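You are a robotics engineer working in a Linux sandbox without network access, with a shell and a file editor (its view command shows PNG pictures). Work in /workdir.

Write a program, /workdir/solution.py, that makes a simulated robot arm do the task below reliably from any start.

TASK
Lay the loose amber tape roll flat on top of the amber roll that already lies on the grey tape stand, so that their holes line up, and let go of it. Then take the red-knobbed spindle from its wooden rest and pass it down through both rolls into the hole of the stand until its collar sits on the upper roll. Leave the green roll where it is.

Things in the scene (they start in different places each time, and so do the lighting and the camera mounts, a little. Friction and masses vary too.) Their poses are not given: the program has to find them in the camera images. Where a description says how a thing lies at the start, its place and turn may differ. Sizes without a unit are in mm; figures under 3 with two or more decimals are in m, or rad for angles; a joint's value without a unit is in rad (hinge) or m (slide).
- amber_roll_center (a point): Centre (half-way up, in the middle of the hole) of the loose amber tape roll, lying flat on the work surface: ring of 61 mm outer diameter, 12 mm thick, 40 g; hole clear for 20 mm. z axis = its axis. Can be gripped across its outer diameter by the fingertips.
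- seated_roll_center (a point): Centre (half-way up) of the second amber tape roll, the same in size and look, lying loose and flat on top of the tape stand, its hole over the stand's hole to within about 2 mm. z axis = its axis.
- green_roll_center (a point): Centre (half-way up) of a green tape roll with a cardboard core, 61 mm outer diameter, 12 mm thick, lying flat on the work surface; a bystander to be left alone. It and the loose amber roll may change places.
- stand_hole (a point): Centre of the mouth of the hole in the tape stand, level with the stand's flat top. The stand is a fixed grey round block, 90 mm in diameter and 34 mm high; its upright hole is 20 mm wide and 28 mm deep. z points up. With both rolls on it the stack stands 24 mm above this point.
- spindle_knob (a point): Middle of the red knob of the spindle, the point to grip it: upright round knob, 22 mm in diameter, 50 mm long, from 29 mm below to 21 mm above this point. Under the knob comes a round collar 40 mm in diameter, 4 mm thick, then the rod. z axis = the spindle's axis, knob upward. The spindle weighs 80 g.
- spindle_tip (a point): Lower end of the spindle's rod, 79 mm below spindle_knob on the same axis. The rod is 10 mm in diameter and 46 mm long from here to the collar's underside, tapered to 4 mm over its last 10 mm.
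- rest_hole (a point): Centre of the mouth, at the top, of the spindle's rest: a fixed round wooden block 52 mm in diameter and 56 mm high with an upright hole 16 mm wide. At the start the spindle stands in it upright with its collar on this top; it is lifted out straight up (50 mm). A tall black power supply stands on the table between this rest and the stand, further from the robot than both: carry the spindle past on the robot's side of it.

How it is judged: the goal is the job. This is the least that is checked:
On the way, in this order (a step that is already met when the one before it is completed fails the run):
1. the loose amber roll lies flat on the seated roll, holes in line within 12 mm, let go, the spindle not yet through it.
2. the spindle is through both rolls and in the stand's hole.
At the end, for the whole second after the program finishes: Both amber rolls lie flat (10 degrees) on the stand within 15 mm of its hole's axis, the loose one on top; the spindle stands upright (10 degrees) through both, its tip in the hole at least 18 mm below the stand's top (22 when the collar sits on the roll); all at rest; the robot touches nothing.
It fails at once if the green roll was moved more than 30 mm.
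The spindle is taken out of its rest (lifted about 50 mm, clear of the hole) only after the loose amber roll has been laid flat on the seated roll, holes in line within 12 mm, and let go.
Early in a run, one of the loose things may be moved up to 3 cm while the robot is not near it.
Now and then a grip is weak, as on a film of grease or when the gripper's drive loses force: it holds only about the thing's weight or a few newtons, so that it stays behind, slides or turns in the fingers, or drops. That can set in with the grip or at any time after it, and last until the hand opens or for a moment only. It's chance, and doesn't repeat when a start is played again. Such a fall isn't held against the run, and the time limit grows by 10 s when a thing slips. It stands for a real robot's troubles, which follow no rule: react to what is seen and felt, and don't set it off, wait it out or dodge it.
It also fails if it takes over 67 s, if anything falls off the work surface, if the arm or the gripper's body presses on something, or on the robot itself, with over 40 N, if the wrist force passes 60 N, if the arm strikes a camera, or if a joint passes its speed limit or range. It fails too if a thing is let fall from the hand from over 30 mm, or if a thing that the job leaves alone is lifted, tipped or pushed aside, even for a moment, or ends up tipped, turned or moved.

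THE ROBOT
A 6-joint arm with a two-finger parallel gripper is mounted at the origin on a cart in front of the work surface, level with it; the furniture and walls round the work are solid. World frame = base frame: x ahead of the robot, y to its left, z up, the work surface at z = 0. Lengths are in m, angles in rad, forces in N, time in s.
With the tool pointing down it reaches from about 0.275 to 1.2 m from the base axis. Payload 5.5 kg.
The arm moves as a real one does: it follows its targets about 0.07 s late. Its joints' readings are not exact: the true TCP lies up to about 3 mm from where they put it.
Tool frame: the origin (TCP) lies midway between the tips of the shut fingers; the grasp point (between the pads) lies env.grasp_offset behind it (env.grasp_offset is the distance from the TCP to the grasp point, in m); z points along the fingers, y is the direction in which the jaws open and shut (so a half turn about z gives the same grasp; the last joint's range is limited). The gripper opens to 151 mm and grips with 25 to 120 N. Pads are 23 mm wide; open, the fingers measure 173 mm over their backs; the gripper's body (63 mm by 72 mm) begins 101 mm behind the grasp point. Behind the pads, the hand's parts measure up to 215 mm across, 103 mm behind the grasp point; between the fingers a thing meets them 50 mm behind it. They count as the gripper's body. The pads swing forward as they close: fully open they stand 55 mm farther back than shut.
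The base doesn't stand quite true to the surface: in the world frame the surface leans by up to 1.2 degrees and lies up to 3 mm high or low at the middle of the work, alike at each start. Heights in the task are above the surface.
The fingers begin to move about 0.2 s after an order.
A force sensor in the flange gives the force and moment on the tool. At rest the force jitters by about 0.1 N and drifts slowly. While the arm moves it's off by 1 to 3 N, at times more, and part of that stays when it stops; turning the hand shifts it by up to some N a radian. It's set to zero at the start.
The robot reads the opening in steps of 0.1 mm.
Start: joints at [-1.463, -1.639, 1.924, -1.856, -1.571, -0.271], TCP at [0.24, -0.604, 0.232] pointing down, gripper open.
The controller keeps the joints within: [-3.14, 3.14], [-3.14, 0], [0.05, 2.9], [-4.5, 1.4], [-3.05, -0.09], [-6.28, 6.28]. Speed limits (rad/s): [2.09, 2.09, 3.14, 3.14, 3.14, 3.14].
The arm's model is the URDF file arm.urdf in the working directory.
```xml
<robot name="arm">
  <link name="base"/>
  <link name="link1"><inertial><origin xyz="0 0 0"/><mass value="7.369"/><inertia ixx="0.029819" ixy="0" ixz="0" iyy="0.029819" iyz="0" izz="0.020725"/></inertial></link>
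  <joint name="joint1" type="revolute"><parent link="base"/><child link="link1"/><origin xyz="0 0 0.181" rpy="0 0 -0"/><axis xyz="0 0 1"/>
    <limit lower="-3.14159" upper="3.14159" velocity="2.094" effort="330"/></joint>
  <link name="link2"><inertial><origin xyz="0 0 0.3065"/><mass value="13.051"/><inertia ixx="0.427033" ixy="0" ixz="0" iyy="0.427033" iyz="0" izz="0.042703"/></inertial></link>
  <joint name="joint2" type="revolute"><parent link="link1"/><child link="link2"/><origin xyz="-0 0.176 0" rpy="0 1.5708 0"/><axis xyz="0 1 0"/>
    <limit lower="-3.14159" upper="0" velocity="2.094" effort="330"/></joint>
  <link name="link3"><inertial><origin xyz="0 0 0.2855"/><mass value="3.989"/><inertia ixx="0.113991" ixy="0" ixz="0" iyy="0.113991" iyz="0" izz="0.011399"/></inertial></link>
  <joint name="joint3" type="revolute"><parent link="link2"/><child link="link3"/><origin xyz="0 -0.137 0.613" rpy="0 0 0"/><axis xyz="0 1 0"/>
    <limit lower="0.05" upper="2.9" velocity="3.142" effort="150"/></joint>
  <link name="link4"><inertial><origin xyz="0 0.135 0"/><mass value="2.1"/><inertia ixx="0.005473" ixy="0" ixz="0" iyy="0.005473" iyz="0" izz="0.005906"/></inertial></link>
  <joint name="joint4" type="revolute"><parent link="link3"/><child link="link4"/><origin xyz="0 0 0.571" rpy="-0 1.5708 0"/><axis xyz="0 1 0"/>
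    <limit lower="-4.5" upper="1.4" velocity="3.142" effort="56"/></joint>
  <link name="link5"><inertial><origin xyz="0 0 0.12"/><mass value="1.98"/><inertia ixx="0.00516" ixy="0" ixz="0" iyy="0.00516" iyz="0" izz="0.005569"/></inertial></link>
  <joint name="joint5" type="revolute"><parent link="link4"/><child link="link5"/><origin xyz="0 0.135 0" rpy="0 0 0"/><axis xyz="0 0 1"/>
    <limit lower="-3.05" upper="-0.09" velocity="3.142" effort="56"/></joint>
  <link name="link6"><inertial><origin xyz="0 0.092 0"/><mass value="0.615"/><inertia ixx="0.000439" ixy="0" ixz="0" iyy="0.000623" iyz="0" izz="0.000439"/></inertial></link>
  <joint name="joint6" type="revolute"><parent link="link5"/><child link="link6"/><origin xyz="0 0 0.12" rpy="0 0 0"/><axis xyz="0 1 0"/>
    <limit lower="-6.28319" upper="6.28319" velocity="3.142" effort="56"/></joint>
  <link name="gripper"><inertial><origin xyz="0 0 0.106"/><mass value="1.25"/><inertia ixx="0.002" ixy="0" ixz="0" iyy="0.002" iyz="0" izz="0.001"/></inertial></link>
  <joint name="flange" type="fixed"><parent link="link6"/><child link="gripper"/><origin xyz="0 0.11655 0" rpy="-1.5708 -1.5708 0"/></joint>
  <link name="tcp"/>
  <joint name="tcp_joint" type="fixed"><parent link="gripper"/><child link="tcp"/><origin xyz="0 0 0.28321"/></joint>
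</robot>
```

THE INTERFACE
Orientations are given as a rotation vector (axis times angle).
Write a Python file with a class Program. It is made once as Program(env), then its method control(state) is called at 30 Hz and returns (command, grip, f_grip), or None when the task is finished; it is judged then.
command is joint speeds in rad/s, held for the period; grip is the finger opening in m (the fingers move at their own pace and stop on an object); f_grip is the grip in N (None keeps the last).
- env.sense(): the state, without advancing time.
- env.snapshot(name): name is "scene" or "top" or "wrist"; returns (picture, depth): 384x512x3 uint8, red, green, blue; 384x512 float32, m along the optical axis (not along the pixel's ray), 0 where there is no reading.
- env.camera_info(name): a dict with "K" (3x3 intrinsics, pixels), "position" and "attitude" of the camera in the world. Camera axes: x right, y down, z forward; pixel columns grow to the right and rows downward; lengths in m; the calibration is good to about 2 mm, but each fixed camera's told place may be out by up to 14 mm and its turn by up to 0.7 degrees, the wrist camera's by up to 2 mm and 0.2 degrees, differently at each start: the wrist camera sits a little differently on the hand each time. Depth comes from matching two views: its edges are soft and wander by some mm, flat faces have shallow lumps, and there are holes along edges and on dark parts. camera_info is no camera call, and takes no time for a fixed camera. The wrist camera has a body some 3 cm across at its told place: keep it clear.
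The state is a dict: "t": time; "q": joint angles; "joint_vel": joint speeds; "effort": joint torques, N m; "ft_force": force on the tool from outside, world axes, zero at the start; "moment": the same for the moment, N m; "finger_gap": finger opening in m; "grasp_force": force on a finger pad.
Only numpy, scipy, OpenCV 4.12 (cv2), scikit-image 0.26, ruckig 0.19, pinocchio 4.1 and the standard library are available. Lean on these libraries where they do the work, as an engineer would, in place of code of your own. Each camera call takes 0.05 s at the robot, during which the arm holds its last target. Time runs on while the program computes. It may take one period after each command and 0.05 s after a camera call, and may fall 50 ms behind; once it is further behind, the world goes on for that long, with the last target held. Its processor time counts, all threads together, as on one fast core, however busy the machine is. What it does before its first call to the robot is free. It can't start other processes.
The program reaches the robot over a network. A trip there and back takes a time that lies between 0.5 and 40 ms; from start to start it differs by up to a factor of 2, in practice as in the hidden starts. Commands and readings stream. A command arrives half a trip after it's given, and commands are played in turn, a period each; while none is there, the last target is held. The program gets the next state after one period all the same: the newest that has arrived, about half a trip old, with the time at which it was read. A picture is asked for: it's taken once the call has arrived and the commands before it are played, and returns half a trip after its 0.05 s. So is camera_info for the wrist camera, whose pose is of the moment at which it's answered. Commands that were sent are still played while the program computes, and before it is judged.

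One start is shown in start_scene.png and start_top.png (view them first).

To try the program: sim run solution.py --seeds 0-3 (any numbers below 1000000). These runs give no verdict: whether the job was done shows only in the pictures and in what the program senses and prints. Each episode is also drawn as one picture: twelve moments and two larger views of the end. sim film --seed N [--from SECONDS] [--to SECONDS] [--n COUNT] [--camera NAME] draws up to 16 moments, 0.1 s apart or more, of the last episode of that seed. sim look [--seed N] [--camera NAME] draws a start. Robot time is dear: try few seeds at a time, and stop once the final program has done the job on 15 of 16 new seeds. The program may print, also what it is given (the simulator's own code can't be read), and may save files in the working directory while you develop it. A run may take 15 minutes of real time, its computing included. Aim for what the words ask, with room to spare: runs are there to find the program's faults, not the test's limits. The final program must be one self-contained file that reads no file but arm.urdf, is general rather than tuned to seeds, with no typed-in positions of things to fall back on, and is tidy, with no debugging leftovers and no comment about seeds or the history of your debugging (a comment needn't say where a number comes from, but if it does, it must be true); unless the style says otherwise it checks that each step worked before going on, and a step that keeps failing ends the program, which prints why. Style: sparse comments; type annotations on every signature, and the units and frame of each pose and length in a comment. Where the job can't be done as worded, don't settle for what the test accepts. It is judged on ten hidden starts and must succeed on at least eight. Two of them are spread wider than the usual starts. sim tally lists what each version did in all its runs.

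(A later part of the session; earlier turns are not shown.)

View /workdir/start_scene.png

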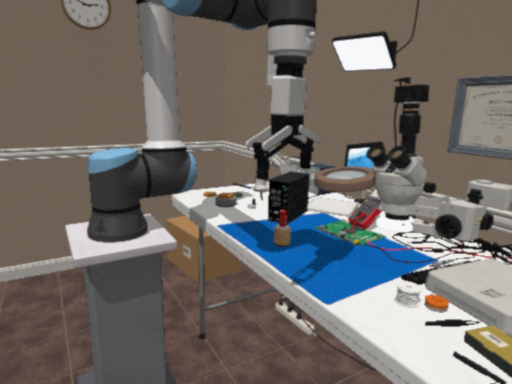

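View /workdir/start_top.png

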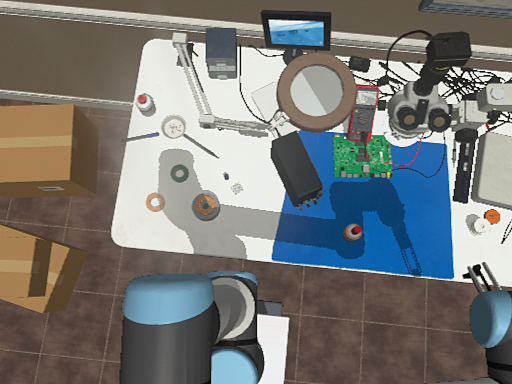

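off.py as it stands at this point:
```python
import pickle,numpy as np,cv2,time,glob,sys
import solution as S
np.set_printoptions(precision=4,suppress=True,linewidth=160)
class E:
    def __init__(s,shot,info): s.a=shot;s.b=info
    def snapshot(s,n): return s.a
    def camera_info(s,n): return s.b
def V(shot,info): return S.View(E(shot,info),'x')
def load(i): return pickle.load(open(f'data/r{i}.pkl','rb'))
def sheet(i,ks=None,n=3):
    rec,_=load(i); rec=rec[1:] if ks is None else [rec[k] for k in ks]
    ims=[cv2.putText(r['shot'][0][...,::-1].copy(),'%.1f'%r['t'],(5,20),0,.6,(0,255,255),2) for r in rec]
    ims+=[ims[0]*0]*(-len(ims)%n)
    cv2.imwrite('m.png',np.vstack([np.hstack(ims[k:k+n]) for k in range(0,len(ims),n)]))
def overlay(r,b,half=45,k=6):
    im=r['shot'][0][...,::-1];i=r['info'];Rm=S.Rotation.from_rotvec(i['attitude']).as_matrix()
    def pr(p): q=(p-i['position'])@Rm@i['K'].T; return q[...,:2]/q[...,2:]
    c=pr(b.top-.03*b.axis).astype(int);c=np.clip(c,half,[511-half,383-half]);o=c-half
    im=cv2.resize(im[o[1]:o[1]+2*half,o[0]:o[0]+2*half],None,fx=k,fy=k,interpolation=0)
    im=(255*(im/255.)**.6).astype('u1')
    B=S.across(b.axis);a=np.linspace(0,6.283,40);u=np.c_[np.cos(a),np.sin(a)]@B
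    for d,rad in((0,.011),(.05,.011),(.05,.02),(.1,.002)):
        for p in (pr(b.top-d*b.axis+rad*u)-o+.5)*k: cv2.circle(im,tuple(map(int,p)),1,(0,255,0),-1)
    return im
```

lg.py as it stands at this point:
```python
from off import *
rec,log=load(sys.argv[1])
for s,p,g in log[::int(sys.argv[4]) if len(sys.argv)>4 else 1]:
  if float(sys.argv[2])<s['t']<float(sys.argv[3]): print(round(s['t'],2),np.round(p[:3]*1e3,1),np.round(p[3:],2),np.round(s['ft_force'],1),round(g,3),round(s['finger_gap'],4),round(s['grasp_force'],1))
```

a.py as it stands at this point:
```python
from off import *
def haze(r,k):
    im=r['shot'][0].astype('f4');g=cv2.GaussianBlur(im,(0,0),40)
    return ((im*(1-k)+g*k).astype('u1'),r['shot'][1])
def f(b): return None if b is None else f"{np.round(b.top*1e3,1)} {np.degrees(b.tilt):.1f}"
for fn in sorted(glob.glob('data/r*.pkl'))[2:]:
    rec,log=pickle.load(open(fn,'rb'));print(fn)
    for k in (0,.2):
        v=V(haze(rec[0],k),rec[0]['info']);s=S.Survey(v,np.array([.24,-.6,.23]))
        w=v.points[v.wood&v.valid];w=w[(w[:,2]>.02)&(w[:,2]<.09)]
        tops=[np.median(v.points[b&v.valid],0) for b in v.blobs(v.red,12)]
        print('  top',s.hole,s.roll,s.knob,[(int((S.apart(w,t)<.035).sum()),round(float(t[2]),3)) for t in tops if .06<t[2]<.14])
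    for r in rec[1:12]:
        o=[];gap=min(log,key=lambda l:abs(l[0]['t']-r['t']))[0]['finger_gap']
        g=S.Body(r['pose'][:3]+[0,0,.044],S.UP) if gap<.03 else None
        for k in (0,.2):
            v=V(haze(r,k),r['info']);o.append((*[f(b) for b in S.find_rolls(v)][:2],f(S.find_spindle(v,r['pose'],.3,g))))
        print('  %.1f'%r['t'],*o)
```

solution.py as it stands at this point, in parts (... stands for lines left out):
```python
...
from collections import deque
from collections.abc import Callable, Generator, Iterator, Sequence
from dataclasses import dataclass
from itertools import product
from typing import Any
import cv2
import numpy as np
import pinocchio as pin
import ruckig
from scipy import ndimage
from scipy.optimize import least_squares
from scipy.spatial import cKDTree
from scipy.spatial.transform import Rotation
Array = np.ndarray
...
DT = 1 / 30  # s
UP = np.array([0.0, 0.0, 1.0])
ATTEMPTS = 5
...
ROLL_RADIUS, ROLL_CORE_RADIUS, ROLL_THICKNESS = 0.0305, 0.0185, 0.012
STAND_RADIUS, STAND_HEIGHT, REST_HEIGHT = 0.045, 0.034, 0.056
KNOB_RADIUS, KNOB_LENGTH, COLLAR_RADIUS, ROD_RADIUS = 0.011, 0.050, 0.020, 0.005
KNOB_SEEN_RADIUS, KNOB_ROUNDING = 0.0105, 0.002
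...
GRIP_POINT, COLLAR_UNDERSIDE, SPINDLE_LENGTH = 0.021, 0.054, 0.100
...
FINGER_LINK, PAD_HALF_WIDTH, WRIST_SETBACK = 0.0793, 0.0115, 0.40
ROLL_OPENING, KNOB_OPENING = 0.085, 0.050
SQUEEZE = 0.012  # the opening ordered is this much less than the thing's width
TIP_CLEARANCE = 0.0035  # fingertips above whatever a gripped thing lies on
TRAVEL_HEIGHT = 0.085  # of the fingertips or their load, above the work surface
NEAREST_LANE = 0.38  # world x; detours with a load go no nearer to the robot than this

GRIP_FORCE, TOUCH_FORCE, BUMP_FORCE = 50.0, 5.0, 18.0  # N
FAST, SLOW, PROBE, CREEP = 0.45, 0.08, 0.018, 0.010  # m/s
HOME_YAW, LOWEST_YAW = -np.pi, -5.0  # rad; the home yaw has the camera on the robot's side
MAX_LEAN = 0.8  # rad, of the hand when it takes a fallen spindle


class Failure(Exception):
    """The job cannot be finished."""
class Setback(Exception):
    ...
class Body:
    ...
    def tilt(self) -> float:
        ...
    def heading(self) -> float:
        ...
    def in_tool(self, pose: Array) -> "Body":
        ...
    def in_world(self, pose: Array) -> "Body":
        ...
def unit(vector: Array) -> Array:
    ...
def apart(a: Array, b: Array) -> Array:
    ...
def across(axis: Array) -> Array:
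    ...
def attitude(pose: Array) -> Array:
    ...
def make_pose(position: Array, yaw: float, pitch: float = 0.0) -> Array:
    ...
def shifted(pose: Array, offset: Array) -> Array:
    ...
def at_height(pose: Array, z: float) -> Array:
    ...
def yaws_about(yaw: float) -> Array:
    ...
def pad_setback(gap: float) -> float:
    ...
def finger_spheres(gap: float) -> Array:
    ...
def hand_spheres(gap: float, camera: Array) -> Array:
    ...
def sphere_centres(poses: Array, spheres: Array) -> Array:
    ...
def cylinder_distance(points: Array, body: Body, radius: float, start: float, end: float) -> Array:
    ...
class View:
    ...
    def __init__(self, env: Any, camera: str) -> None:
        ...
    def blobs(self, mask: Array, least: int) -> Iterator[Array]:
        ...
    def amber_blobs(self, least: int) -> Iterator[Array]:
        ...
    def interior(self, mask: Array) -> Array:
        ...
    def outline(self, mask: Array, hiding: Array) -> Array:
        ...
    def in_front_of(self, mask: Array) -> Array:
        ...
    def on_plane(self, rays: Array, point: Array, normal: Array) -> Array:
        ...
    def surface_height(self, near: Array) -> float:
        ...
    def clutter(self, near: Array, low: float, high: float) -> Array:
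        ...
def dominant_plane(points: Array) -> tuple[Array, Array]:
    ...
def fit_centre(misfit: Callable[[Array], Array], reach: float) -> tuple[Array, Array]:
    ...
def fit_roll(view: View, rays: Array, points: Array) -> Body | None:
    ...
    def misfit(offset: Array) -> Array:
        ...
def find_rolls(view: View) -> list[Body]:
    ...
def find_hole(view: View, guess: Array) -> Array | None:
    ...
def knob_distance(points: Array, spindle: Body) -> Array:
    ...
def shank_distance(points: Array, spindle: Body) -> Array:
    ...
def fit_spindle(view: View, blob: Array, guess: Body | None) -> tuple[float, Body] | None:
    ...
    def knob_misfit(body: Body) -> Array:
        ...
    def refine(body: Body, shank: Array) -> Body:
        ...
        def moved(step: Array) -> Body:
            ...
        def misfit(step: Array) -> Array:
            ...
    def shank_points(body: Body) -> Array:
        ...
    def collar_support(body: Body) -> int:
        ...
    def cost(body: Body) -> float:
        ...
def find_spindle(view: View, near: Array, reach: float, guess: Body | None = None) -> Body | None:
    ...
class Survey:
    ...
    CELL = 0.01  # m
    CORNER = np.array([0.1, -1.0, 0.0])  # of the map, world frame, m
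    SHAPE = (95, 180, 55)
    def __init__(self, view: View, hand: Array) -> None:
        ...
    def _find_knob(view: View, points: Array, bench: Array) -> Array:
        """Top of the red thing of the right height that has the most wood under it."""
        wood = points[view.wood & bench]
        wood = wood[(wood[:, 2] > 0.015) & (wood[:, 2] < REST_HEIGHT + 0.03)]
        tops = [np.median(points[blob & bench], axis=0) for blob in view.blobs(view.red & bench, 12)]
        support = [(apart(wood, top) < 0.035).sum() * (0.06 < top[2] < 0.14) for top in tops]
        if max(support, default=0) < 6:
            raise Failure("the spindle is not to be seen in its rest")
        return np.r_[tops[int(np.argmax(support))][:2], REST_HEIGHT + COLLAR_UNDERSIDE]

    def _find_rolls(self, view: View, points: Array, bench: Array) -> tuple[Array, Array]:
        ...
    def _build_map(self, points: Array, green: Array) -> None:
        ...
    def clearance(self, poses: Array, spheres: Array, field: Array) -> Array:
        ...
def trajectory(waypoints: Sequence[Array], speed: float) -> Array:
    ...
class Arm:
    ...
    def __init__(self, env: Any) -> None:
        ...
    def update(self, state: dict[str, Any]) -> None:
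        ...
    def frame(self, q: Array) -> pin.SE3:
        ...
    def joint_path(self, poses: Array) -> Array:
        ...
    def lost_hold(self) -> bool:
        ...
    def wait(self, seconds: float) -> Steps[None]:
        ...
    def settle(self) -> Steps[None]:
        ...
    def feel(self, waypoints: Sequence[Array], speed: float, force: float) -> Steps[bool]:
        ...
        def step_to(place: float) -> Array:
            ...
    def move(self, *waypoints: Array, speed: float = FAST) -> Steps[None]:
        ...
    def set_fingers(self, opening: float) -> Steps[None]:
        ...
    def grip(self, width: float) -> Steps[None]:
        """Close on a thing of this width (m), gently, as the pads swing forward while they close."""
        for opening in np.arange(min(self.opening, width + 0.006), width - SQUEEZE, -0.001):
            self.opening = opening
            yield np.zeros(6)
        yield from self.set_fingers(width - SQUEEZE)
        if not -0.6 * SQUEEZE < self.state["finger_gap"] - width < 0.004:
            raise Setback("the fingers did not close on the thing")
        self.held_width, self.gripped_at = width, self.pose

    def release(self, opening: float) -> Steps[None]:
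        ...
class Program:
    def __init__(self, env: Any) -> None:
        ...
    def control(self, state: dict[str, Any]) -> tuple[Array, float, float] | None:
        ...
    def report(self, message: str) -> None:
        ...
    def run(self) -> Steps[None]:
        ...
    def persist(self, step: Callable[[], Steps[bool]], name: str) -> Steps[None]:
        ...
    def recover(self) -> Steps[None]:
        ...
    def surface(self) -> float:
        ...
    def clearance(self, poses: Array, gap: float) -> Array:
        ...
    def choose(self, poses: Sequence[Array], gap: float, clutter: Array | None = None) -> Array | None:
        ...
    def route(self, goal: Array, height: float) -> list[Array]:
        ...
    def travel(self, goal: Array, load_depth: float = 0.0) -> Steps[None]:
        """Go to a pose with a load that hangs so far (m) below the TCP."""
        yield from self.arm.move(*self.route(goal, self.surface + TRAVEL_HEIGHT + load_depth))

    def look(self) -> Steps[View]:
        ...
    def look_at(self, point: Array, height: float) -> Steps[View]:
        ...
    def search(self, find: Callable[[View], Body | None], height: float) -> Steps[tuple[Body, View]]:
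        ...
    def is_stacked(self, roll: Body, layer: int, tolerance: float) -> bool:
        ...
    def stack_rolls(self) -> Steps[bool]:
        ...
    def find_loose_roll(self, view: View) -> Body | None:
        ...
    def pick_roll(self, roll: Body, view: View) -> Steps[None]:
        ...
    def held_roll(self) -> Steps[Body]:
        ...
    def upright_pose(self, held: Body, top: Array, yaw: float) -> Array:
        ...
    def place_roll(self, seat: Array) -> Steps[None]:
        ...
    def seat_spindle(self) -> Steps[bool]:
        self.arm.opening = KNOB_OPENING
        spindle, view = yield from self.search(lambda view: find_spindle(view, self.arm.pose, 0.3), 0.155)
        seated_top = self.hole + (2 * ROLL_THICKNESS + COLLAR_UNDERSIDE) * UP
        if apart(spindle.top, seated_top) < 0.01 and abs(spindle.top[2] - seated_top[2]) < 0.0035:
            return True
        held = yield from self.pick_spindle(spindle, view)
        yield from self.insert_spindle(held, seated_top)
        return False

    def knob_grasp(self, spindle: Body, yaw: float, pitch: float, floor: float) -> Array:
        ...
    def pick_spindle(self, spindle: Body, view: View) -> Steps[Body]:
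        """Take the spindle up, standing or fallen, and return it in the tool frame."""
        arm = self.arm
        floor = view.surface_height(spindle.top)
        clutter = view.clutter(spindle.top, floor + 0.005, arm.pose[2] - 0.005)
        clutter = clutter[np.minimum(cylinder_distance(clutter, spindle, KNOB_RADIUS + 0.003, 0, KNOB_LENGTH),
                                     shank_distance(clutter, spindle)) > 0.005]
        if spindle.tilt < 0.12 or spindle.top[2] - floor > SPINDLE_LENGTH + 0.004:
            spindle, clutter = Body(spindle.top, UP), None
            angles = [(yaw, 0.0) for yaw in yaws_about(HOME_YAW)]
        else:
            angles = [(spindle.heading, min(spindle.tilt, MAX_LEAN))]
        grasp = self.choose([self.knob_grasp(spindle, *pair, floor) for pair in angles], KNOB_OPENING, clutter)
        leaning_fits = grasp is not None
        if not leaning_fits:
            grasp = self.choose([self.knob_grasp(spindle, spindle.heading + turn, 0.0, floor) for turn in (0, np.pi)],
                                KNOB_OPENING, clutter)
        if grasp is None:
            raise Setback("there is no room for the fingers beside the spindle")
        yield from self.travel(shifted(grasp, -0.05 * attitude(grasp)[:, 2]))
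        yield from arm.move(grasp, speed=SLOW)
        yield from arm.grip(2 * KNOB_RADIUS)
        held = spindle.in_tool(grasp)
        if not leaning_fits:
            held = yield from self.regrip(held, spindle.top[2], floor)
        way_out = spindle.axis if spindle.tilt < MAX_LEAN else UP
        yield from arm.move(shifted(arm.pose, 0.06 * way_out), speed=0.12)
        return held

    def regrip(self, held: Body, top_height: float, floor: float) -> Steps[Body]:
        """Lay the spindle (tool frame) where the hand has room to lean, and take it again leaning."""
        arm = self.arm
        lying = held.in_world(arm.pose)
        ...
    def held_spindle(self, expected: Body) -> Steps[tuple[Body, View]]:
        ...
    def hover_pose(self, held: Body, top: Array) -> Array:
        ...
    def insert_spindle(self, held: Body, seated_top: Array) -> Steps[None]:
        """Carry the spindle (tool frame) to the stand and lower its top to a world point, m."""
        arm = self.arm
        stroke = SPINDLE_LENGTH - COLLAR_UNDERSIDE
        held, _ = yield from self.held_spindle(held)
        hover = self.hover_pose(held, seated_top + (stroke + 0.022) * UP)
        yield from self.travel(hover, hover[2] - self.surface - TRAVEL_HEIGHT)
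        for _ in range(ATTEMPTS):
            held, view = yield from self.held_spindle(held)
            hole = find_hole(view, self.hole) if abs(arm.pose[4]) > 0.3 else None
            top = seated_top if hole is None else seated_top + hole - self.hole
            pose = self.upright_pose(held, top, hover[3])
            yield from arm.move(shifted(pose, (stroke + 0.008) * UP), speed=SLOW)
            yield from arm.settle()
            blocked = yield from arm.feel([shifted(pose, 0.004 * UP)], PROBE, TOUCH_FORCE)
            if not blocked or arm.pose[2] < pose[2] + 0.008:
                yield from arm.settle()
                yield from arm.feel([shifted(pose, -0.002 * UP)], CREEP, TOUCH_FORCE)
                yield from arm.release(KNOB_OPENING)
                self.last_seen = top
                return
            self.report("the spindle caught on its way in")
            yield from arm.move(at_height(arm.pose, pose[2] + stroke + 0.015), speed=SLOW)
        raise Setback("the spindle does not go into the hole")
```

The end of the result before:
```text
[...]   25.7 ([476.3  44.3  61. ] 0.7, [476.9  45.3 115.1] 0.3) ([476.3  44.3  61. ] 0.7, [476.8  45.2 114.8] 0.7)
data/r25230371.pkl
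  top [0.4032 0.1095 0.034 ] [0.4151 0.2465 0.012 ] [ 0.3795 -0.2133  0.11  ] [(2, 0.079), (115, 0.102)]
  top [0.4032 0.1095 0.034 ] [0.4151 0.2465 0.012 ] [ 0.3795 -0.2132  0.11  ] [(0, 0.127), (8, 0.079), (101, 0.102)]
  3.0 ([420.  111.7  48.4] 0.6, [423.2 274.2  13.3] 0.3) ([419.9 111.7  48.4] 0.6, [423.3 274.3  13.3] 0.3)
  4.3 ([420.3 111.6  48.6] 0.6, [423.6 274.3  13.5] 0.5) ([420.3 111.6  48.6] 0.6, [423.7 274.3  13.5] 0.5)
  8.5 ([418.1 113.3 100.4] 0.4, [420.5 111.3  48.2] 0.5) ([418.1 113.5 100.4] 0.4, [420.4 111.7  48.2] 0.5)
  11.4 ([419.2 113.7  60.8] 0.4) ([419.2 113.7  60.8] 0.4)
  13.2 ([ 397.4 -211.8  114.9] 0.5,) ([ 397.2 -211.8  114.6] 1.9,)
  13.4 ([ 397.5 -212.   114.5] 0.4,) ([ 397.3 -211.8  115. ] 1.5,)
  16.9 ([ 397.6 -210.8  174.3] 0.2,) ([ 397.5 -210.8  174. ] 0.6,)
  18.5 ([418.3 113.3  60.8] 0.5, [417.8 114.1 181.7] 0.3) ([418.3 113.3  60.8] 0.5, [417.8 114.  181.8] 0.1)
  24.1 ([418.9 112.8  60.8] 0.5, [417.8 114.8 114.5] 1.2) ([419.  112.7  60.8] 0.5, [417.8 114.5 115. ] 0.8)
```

```bash
cd /workdir; cat > g.py <<'E'
from off import *
import matplotlib
E
cat > g.py <<'E'
from off import *
for fn in (sys.argv[1:] or sorted(glob.glob('data/r*.pkl'))):
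    rec,log=pickle.load(open(fn,'rb'));o=[];last=None
    for s,p,g in log:
        k=int(round(s['grasp_force']/10)) if g<s['finger_gap']-.005 and s['finger_gap']<.063 else None
        if k!=last and k is not None: o.append(f"{s['t']:.1f}:{s['grasp_force']:.0f}/{s['finger_gap']*1e3:.0f}")
        last=k
    print(fn,*o[:24])
E
python g.py; sed -n '/^seed 7:/,/^seed 8:/p' out.txt | grep spindle; python lg.py 25197376 6 7.5; python lg.py 25197376 16.3 21 4
```

```text
data/r25000774.pkl 6.4:0/61 6.4:52/58 6.7:55/58 9.9:55/58 9.9:56/58 11.7:0/61 15.2:0/50 15.6:15/21 15.6:50/20
data/r25103232.pkl 6.7:0/63 6.8:48/58 12.7:0/63 16.4:0/50 16.8:50/20
data/r25103333.pkl 6.6:0/61 6.6:50/58 6.8:55/57 13.4:0/61 13.4:49/58 13.7:55/57 20.2:0/61 20.2:50/58 20.5:55/57 27.0:0/61 27.1:49/58 27.3:56/57 33.8:0/61 33.8:50/58 34.0:55/57 40.5:0/61 40.6:49/58 40.8:21/59 40.9:10/59 41.3:5/60 41.4:6/60
data/r25103406.pkl 6.2:0/63 6.2:46/58 11.7:0/63 15.8:0/50 16.2:50/20
data/r25103414.pkl 6.3:0/63 6.3:46/58 11.6:0/63 15.6:0/50 16.1:50/20
data/r25197319.pkl 6.7:0/62 6.8:14/60 6.8:26/59 6.9:39/58 6.9:51/58 12.7:0/63 16.9:0/50 17.4:9/22 17.4:23/21 17.4:37/20 17.5:49/20 29.0:0/50 29.5:9/22 29.5:23/21 29.5:37/20 29.6:49/20 30.4:39/20 30.5:11/21 30.6:53/20 39.8:0/50 40.2:9/22 40.3:23/21 40.3:37/20 40.4:49/20
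data/r25197360.pkl 6.3:0/62 6.4:11/59 6.4:23/59 6.5:35/58 6.5:49/57 11.9:0/61 16.2:0/50 16.6:11/21 16.7:24/21 16.7:38/20 16.7:49/20
data/r25197376.pkl 6.4:0/62 6.5:14/60 6.5:26/59 6.5:39/58 6.6:51/58 7.1:56/57 12.0:0/61 16.2:0/50 16.7:11/21 16.7:24/21 16.7:38/20 16.8:49/20 17.9:26/21 18.0:9/22 18.2:53/20
data/r25197417.pkl 6.7:0/62 6.8:12/60 6.8:24/59 6.8:37/58 6.8:50/57 12.4:0/61 16.8:0/50 17.2:11/21 17.3:24/21 17.3:38/20 17.3:49/20
data/r25230027.pkl 6.7:0/62 6.8:11/60 6.8:23/59 6.8:36/58 6.9:49/58 12.4:0/63 16.4:0/50 16.9:9/22 16.9:23/21 16.9:37/20 17.0:49/20
data/r25230371.pkl 6.2:0/62 6.3:15/60 6.3:27/59 6.4:40/58 6.4:51/58 11.9:0/61 15.1:0/50 15.6:11/21 15.6:24/21 15.6:38/20 15.7:49/20
       14.3 find_spindle [40ms] tcp [ 516.2 -314.7  157.2] [-3.14  0.  ] -> [ 494.  -318.6  116.6] tilt 1.3 hd 157
       14.5 find_spindle [38ms] tcp [ 516.2 -314.7  157.2] [-3.14  0.  ] -> [ 494.1 -318.7  116.4] tilt 1.0 hd -166
       18.0 find_spindle [16ms] tcp [ 494.1 -318.7  132.4] [-3.14  0.  ] -> [ 493.6 -319.1  176.1] tilt 1.1 hd -172
       20.5 find_spindle [16ms] tcp [490.4 152.6 138.6] [-3.14  0.  ] -> [489.9 152.2 179.1] tilt 0.9 hd -170
       26.0 find_spindle [26ms] tcp [515.  152.2 157.2] [-3.14  0.  ] -> [490.5 152.7 115.1] tilt 0.8 hd 59
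     26.0 s: seating the spindle: done
6.02 [548.  258.9  -0.7] [-2.97  0.  ] [-1.3 -3.5  0. ] 0.066 0.085 0.0
6.05 [548.  258.9  -0.7] [-2.97  0.  ] [-1.3 -3.3  0.1] 0.065 0.085 0.0
6.08 [548.  258.9  -0.7] [-2.97  0.  ] [-1.3 -3.5  0.3] 0.064 0.085 0.0
6.12 [548.  258.9  -0.7] [-2.97  0.  ] [-1.5 -3.7  0.6] 0.063 0.085 0.0
6.15 [548.  258.9  -0.7] [-2.97  0.  ] [-1.2 -3.2  0.6] 0.062 0.085 0.0
6.18 [548.  258.9  -0.7] [-2.97  0.  ] [-1.4 -3.1  0.3] 0.061 0.085 0.0
6.22 [548.  258.9  -0.7] [-2.97  0.  ] [-1.4 -3.1  0.2] 0.06 0.0824 0.0
6.25 [548.  258.9  -0.7] [-2.97  0.  ] [-1.5 -3.1  0.3] 0.059 0.0774 0.0
6.28 [548.  258.9  -0.7] [-2.97  0.  ] [-1.5 -3.4  0.1] 0.058 0.072 0.0
6.32 [548.  258.9  -0.7] [-2.97  0.  ] [-1.4 -3.2  0.4] 0.057 0.0667 0.0
6.35 [548.  258.9  -0.7] [-2.97  0.  ] [-1.3 -3.5  0.3] 0.056 0.0634 0.0
6.38 [548.  258.9  -0.7] [-2.97  0.  ] [-1.5 -3.2  0.3] 0.055 0.0622 0.0
6.42 [548.  258.9  -0.7] [-2.97  0.  ] [-1.6 -3.2  0.5] 0.054 0.0612 0.0
6.45 [548.  258.9  -0.7] [-2.97  0.  ] [-2.9 -3.2  5.1] 0.053 0.0603 3.3
6.48 [548.  258.9  -0.7] [-2.97  0.  ] [-3.3 -3.4  8.8] 0.052 0.0595 13.7
6.52 [548.  258.9  -0.7] [-2.97  0.  ] [-3.3 -3.6  9.4] 0.051 0.0588 25.6
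6.55 [548.  258.9  -0.7] [-2.97  0.  ] [-3.8 -3.5 11.9] 0.05 0.0582 38.5
6.58 [548.  258.9  -0.7] [-2.97  0.  ] [-4.  -3.5 12.6] 0.049 0.0576 51.0
6.62 [548.  258.9  -0.7] [-2.97  0.  ] [-4.1 -3.9 12.9] 0.049 0.0576 50.8
6.65 [548.  258.9  -0.7] [-2.97  0.  ] [-3.7 -3.5 12.8] 0.049 0.0576 50.8
6.68 [548.  258.9  -0.7] [-2.97  0.  ] [-3.9 -3.7 12.6] 0.049 0.0576 50.8
6.72 [548.  258.9  -0.7] [-2.97  0.  ] [-3.8 -3.7 12.8] 0.049 0.0576 50.8
6.75 [548.  258.9  -0.7] [-2.97  0.  ] [-4.  -3.8 12.6] 0.049 0.0576 50.8
6.78 [548.  258.9  -0.7] [-2.97  0.  ] [-3.9 -3.8 12.7] 0.049 0.0576 50.8
6.82 [548.  258.9  -0.7] [-2.97  0.  ] [-3.8 -3.5 12.8] 0.049 0.0576 50.8
6.85 [548.  258.9  -0.7] [-2.97  0.  ] [-3.9 -3.7 12.5] 0.049 0.0576 50.8
6.88 [548.  258.9  -0.7] [-2.97  0.  ] [-3.9 -3.8 12.7] 0.049 0.0576 50.8
6.92 [548.  258.9  -0.7] [-2.97  0.  ] [-3.8 -3.5 12.7] 0.049 0.0576 50.8
6.95 [548.  258.9  -0.6] [-2.97  0.  ] [-4.  -3.6 12.6] 0.049 0.0576 50.8
6.98 [548.  258.9  -0.3] [-2.97  0.  ] [-3.8 -3.6 12.8] 0.049 0.0576 50.8
7.02 [548.  258.9   0.6] [-2.97  0.  ] [-3.7 -3.5 13.8] 0.049 0.0576 53.6
7.05 [548.  258.9   2.4] [-2.97  0.  ] [-1.3 -3.3  7.4] 0.049 0.0575 54.7
7.08 [548.  258.9   5.3] [-2.97  0.  ] [-1.1 -3.4 -0.2] 0.049 0.0574 55.8
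7.12 [548.  258.9   9.4] [-2.97  0.  ] [-1.3 -3.5 -1.2] 0.049 0.0573 55.9
7.15 [548.  258.9  14.6] [-2.97  0.  ] [-1.9 -3.4 -1.7] 0.049 0.0573 55.9
7.18 [548.  258.9  20.5] [-2.97  0.  ] [-1.3 -3.3 -2.4] 0.049 0.0573 55.9
7.22 [548.  258.9  26.9] [-2.97  0.  ] [-1.2 -3.  -2.2] 0.049 0.0573 55.9
7.25 [548.  258.9  33.5] [-2.97  0.  ] [-1.5 -3.6 -1.9] 0.049 0.0573 55.9
7.28 [548.  258.9  40. ] [-2.97  0.  ] [-0.8 -3.3 -1.2] 0.049 0.0573 55.9
7.32 [548.  258.9  46.6] [-2.97  0.  ] [-1.  -2.5 -0.8] 0.049 0.0573 55.9
7.35 [548.  258.9  53.2] [-2.97  0.  ] [-0.2 -2.4 -1.2] 0.049 0.0573 55.9
7.38 [548.  258.9  59.8] [-2.97  0.  ] [-1.1 -2.5 -0.8] 0.049 0.0573 55.9
7.42 [548.  258.9  66.2] [-2.97  0.  ] [-1.8 -3.3 -1. ] 0.049 0.0573 55.9
7.45 [548.  258.9  72.1] [-2.97  0.  ] [-1.4 -3.4 -1.1] 0.049 0.0573 55.9
7.48 [548.  258.9  77.3] [-2.97  0.  ] [-1.4 -3.4 -1. ] 0.049 0.0573 55.9
16.33 [ 494.1 -318.7   72.4] [-3.14  0.  ] [-1.8 -3.1 -0.1] 0.024 0.05 0.0
16.47 [ 494.1 -318.7   72.4] [-3.14  0.  ] [-1.6 -3.1 -0.1] 0.02 0.0423 0.0
16.6 [ 494.1 -318.7   72.4] [-3.14  0.  ] [-1.6 -3.1  0. ] 0.016 0.0234 0.0
16.73 [ 494.1 -318.7   72.4] [-3.14  0.  ] [-2.1 -2.2  5.6] 0.012 0.0202 38.2
16.87 [ 494.1 -318.7   72.4] [-3.14  0.  ] [-1.9 -2.2  5.9] 0.01 0.0198 49.3
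17.0 [ 494.1 -318.7   72.4] [-3.14  0.  ] [-1.9 -2.3  6.1] 0.01 0.0198 49.3
17.13 [ 494.1 -318.7   72.4] [-3.14  0.  ] [-2.1 -2.1  5.9] 0.01 0.0198 49.3
17.27 [ 494.1 -318.7   75.3] [-3.14  0.  ] [-0.6 -3.9  1.1] 0.01 0.0198 49.5
17.4 [ 494.1 -318.7   88.8] [-3.14  0.  ] [-2.2 -3.4 -2.3] 0.01 0.0198 49.7
17.53 [ 494.1 -318.7  104.4] [-3.14  0.  ] [-2.1 -2.7 -1.7] 0.01 0.0198 49.7
17.67 [ 494.1 -318.7  119.9] [-3.14  0.  ] [-1.5 -3.2 -1.1] 0.01 0.0198 49.7
17.8 [ 494.1 -318.7  131.2] [-3.14  0.  ] [-1.7 -2.9 -0.9] 0.01 0.0198 49.7
17.93 [ 494.1 -318.7  132.4] [-3.14  0.  ] [-1.6 -2.9  0.4] 0.01 0.0207 25.7
18.19 [ 494.1 -318.7  133.6] [-3.14  0.  ] [-2.1 -3.2 -0.9] 0.01 0.0196 53.2
18.32 [ 493.4 -317.5  138.2] [-3.14  0.  ] [-2.1 -3.1 -1.1] 0.01 0.0196 53.2
18.46 [ 485.9 -303.3  138.6] [-3.14  0.  ] [-1.3 -5.2 -0.7] 0.01 0.0196 53.2
18.59 [ 467.9 -269.4  138.6] [-3.14  0.  ] [-0.2 -5.9 -1.6] 0.01 0.0196 53.2
18.73 [ 445.2 -226.6  138.6] [-3.14  0.  ] [-1.7 -4.2 -0.7] 0.01 0.0196 53.2
18.86 [ 427.3 -192.7  138.6] [-3.14  0.  ] [-1.3 -2.4  1.1] 0.01 0.0196 53.2
18.99 [ 419.7 -172.6  138.6] [-3.14  0.  ] [-2.7 -2.1 -1.7] 0.01 0.0196 53.2
19.12 [ 419.1 -146.6  138.6] [-3.14  0.  ] [-0.7 -5.1 -1.7] 0.01 0.0196 53.2
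19.26 [ 419.1 -102.4  138.6] [-3.14  0.  ] [-1.4 -6.4 -0.5] 0.01 0.0196 53.2
19.39 [419.1 -51.3 138.6] [-3.14  0.  ] [-1.6 -4.8 -1.4] 0.01 0.0196 53.2
19.52 [419.1 -11.3 138.6] [-3.14  0.  ] [-2.4 -1.2 -2. ] 0.01 0.0196 53.2
19.66 [420.6  11.2 138.6] [-3.14  0.  ] [-2.2 -2.2 -1.2] 0.01 0.0196 53.2
19.79 [430.3  33.4 138.6] [-3.14  0.  ] [-3.2 -4.7 -1.3] 0.01 0.0196 53.2
19.93 [449.3  71.1 138.6] [-3.14  0.  ] [-2.6 -4.7 -1.1] 0.01 0.0196 53.2
20.06 [470.6 113.3 138.6] [-3.14  0.  ] [-1.8 -3.4 -0.9] 0.01 0.0196 53.2
20.19 [485.4 142.6 138.6] [-3.14  0.  ] [ 0.2 -0.9  0. ] 0.01 0.0196 53.2
20.32 [490.2 152.2 138.6] [-3.14  0.  ] [-1.4 -1.6 -0.8] 0.01 0.0196 53.2
20.46 [490.4 152.6 138.6] [-3.14  0.  ] [-1.9 -3.  -0.7] 0.01 0.0196 53.2
20.67 [490.5 152.6 135.9] [-3.14  0.  ] [-2.  -3.6  0. ] 0.01 0.0196 53.2
20.8 [490.5 152.6 128.8] [-3.14  0.  ] [-1.  -2.9  0.4] 0.01 0.0196 53.2
20.93 [490.5 152.7 127.7] [-3.14  0.  ] [-2.  -3.2 -1.4] 0.01 0.0196 53.2
```

```bash
cd /workdir; python - <<'E'
s=open('solution.py').read()
def rep(a,b,n=1):
    global s
    assert s.count(a)==n,(a,s.count(a)); s=s.replace(a,b)
rep('''        wood = points[view.wood & bench]
        wood = wood[(wood[:, 2] > 0.015) & (wood[:, 2] < REST_HEIGHT + 0.03)]
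''','''        wood = view.wood & bench & (points[..., 2] > 0.015) & (points[..., 2] < REST_HEIGHT + 0.03)
''')
rep("support = [(apart(wood, top) < 0.035).sum() * (0.06 < top[2] < 0.14) for top in tops]","support = [view.saturation[wood] @ (apart(points[wood], top) < 0.035).astype(float) * (0.06 < top[2] < 0.14)\n                   for top in tops]")
rep("default=0) < 6","default=0) < 300")
rep("FAST, SLOW, PROBE, CREEP = 0.45,","FAST, LADEN, SLOW, PROBE, CREEP = 0.45, 0.25,")
rep('''        yield from self.arm.move(*self.route(goal, self.surface + TRAVEL_HEIGHT + load_depth))''','''        yield from self.arm.move(*self.route(goal, self.surface + TRAVEL_HEIGHT + load_depth),
                                 speed=FAST if self.arm.held_width is None else LADEN)''')
rep('''        self.held_width, self.gripped_at =''','''        if self.state["grasp_force"] < GRIP_FORCE / 2:
            raise Setback("the grip is weak")
        self.held_width, self.gripped_at =''')
rep('''        yield from arm.move(shifted(arm.pose, 0.06 * way_out), speed=0.12)
        return held
''','''        yield from arm.move(shifted(arm.pose, 0.06 * way_out), speed=0.12)
        lifted, _ = yield from self.held_spindle(held)
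        slide = np.linalg.norm(lifted.top - held.top)
        if spindle.tilt == 0 and slide > 0.005 and lifted.in_world(arm.pose).tilt < 0.06:
            raise Setback("the spindle slides in the fingers")
        return lifted
''')
rep('''        held, _ = yield from self.held_spindle(held)
        hover = self.hover_pose(held, seated_top + (stroke + 0.022) * UP)
''','''        # Carried high enough for the tip to clear the rolls even if the knob slides down the pads.
        hover = self.hover_pose(held, seated_top + (stroke + 0.04) * UP)
''')
rep("find_spindle(view, self.arm.pose, 0.3)","find_spindle(view, self.arm.pose, 0.25)")
open('solution.py','w').write(s)
E
cat > inj.py <<'E'

def inject(p,state,out):
    a=p.arm
    if not hasattr(p,'t0'): p.t0=None
    if p.t0 is None and a.held_width and COND(p,a): p.t0=state['t']; p.w=a.held_width; print('INJECT',state['t'],a.pose)
    if p.t0 is not None and state['t']<p.t0+.2: return (out[0],p.w+.006,out[2])
    return out
E
(cat solution.py devtail.py inj.py; echo "COND=lambda p,a: a.held_width<.03 and a.pose[1]>-.2") > dev.py; sim run dev.py --seeds 12-14 > out.txt; grep -v "find_[rh]" out.txt
```

```text
seed 12: ran (34.67 s, 0.62 s of it while the program computed)
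  peaks (forces smoothed over 0.04 s; joint_speed as a share of its limit): {'wrist_N': 22.61, 'joint_speed': 0.69}
  printed:
     11.8 s: stacking the rolls: done
       14.4 find_spindle [40ms] tcp [ 411.1 -190.9  156.3] [-3.14  0.  ] -> [ 390.6 -194.   114.9] tilt 1.4 hd 155
       14.7 find_spindle [40ms] tcp [ 411.1 -190.9  156.3] [-3.14  0.  ] -> [ 390.6 -194.   115. ] tilt 1.2 hd 156
    INJECT 17.3583 [ 0.39059376 -0.19395265  0.07106018 -3.14159265  0.        ]
       18.2 find_spindle [36ms] tcp [ 390.6 -194.   131. ] [-3.14  0.  ] -> [ 390.  -194.1  144.3] tilt 1.3 hd 156
     18.2 s: seating the spindle: the spindle slides in the fingers
       21.6 find_spindle [32ms] tcp [ 415.6 -194.   156.3] [-3.14  0.  ] -> [ 389.9 -194.1  115.4] tilt 1.1 hd 159
       25.2 find_spindle [28ms] tcp [ 389.9 -194.1  131.4] [-3.14  0.  ] -> [ 390.1 -194.3  175. ] tilt 0.6 hd 166
       27.5 find_spindle [28ms] tcp [540.2 204.2 155.6] [-3.14  0.  ] -> [540.1 204.4 199.1] tilt 1.2 hd 129
       33.2 find_spindle [32ms] tcp [565.3 204.  156.3] [-3.14  0.  ] -> [540.3 203.8 114.5] tilt 0.7 hd 150
     33.2 s: seating the spindle: done
    saved 25455542
seed 13: ran (39.04 s, 0.95 s of it while the program computed)
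  peaks (forces smoothed over 0.04 s; joint_speed as a share of its limit): {'wrist_N': 12.86, 'joint_speed': 0.79}
  printed:
      7.3 s: stacking the rolls: the grip is weak
     19.2 s: stacking the rolls: done
       21.6 find_spindle [43ms] tcp [ 469.  -377.1  158.7] [-3.14  0.  ] -> [ 450.1 -379.6  117.6] tilt 0.2 hd 60
       21.9 find_spindle [44ms] tcp [ 469.  -377.1  158.7] [-3.14  0.  ] -> [ 450.  -379.5  117.4] tilt 0.1 hd 58
     24.5 s: seating the spindle: the grip is weak
       26.1 find_spindle [44ms] tcp [ 475.  -379.5  158.7] [-3.14  0.  ] -> [ 450.2 -377.8  117.6] tilt 0.3 hd 94
       29.6 find_spindle [40ms] tcp [ 450.2 -377.8  133.6] [-3.14  0.  ] -> [ 450.1 -376.8  176.8] tilt 0.3 hd 116
    INJECT 30.9583 [ 0.42011621 -0.19565052  0.15847914 -3.14159265  0.        ]
     31.7 s: seating the spindle: the thing slipped out of the fingers
       33.0 find_spindle [36ms] tcp [461.2 -70.7 158.7] [-3.14  0.  ] -> [380.9  -5.7  15.4] tilt 99.5 hd 135
       34.0 find_spindle [40ms] tcp [405.9  -5.7 153.7] [-3.14  0.  ] -> [381.2  -5.8  15. ] tilt 99.7 hd 135
     34.0 s: seating the spindle: there is no room for the fingers beside the spindle
       35.0 find_spindle [32ms] tcp [406.2  -5.8 158.7] [-3.14  0.  ] -> [381.1  -6.   14.9] tilt 99.8 hd 135
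     35.0 s: seating the spindle: there is no room for the fingers beside the spindle
       35.8 find_spindle [40ms] tcp [406.1  -6.  158.7] [-3.14  0.  ] -> [381.1  -6.2  14.9] tilt 99.8 hd 135
     35.8 s: seating the spindle: there is no room for the fingers beside the spindle
       36.5 find_spindle [36ms] tcp [406.1  -6.2 158.7] [-3.14  0.  ] -> [416.5 -41.6  23.9] tilt 79.7 hd -45
       36.8 find_spindle [36ms] tcp [406.1  -6.2 158.7] [-3.14  0.  ] -> [381.3  -6.2  15. ] tilt 99.8 hd 135
       37.1 find_spindle [36ms] tcp [406.1  -6.2 158.7] [-3.14  0.  ] -> [381.3  -6.2  15. ] tilt 99.7 hd 135
     37.1 s: seating the spindle: there is no room for the fingers beside the spindle
     37.7 s: giving up: seating the spindle keeps failing
    saved 25455541
seed 14: ran (60.37 s, 0.81 s of it while the program computed)
  peaks (forces smoothed over 0.04 s; joint_speed as a share of its limit): {'wrist_N': 14.93, 'joint_speed': 0.79}
  printed:
     12.2 s: stacking the rolls: done
       14.9 find_spindle [36ms] tcp [ 467.8 -413.5  156.7] [-3.14  0.  ] -> [ 441.9 -420.1  116.8] tilt 0.5 hd 119
       15.1 find_spindle [40ms] tcp [ 467.8 -413.5  156.7] [-3.14  0.  ] -> [ 441.8 -420.1  116.5] tilt 1.2 hd 144
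       18.7 find_spindle [32ms] tcp [ 441.8 -420.1  132.5] [-3.14  0.  ] -> [ 442.  -419.9  176.5] tilt 0.5 hd 105
    INJECT 20.1417 [ 0.4306296  -0.19201119  0.15575707 -3.14159265  0.        ]
     20.9 s: seating the spindle: the thing slipped out of the fingers
       22.2 find_spindle [40ms] tcp [448.2 -39.  156.7] [-3.14  0.  ] -> [422.5  -7.3  20.9] tilt 80.0 hd -88
       22.4 find_spindle [40ms] tcp [448.2 -39.  156.7] [-3.14  0.  ] -> [422.5  -7.4  20.9] tilt 80.5 hd -88
     26.6 s: seating the spindle: the fingers did not close on the thing
       30.2 find_spindle [40ms] tcp [447.5  -7.4 156.7] [-3.14  0.  ] -> [423.6  -9.8  21.5] tilt 79.9 hd -88
     34.4 s: seating the spindle: the fingers did not close on the thing
       38.1 find_spindle [40ms] tcp [448.6  -9.8 156.7] [-3.14  0.  ] -> [424.5  -9.2  21.6] tilt 79.3 hd -87
     42.2 s: seating the spindle: the fingers did not close on the thing
       45.9 find_spindle [40ms] tcp [449.5  -9.2 156.7] [-3.14 -0.  ] -> [425.5  -9.2  21.4] tilt 79.7 hd -87
     50.1 s: seating the spindle: the fingers did not close on the thing
       53.7 find_spindle [40ms] tcp [450.5  -9.2 156.7] [-3.14  0.  ] -> [426.5  -8.7  22.1] tilt 78.7 hd -86
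     57.9 s: seating the spindle: the fingers did not close on the thing
     59.0 s: giving up: seating the spindle keeps failing
    saved 25455620
seed 12 drawn, picture: /workdir/pics/film_20_12.png
seed 13 drawn, picture: /workdir/pics/film_20_13.png
seed 14 drawn, picture: /workdir/pics/film_20_14.png
3 run
```

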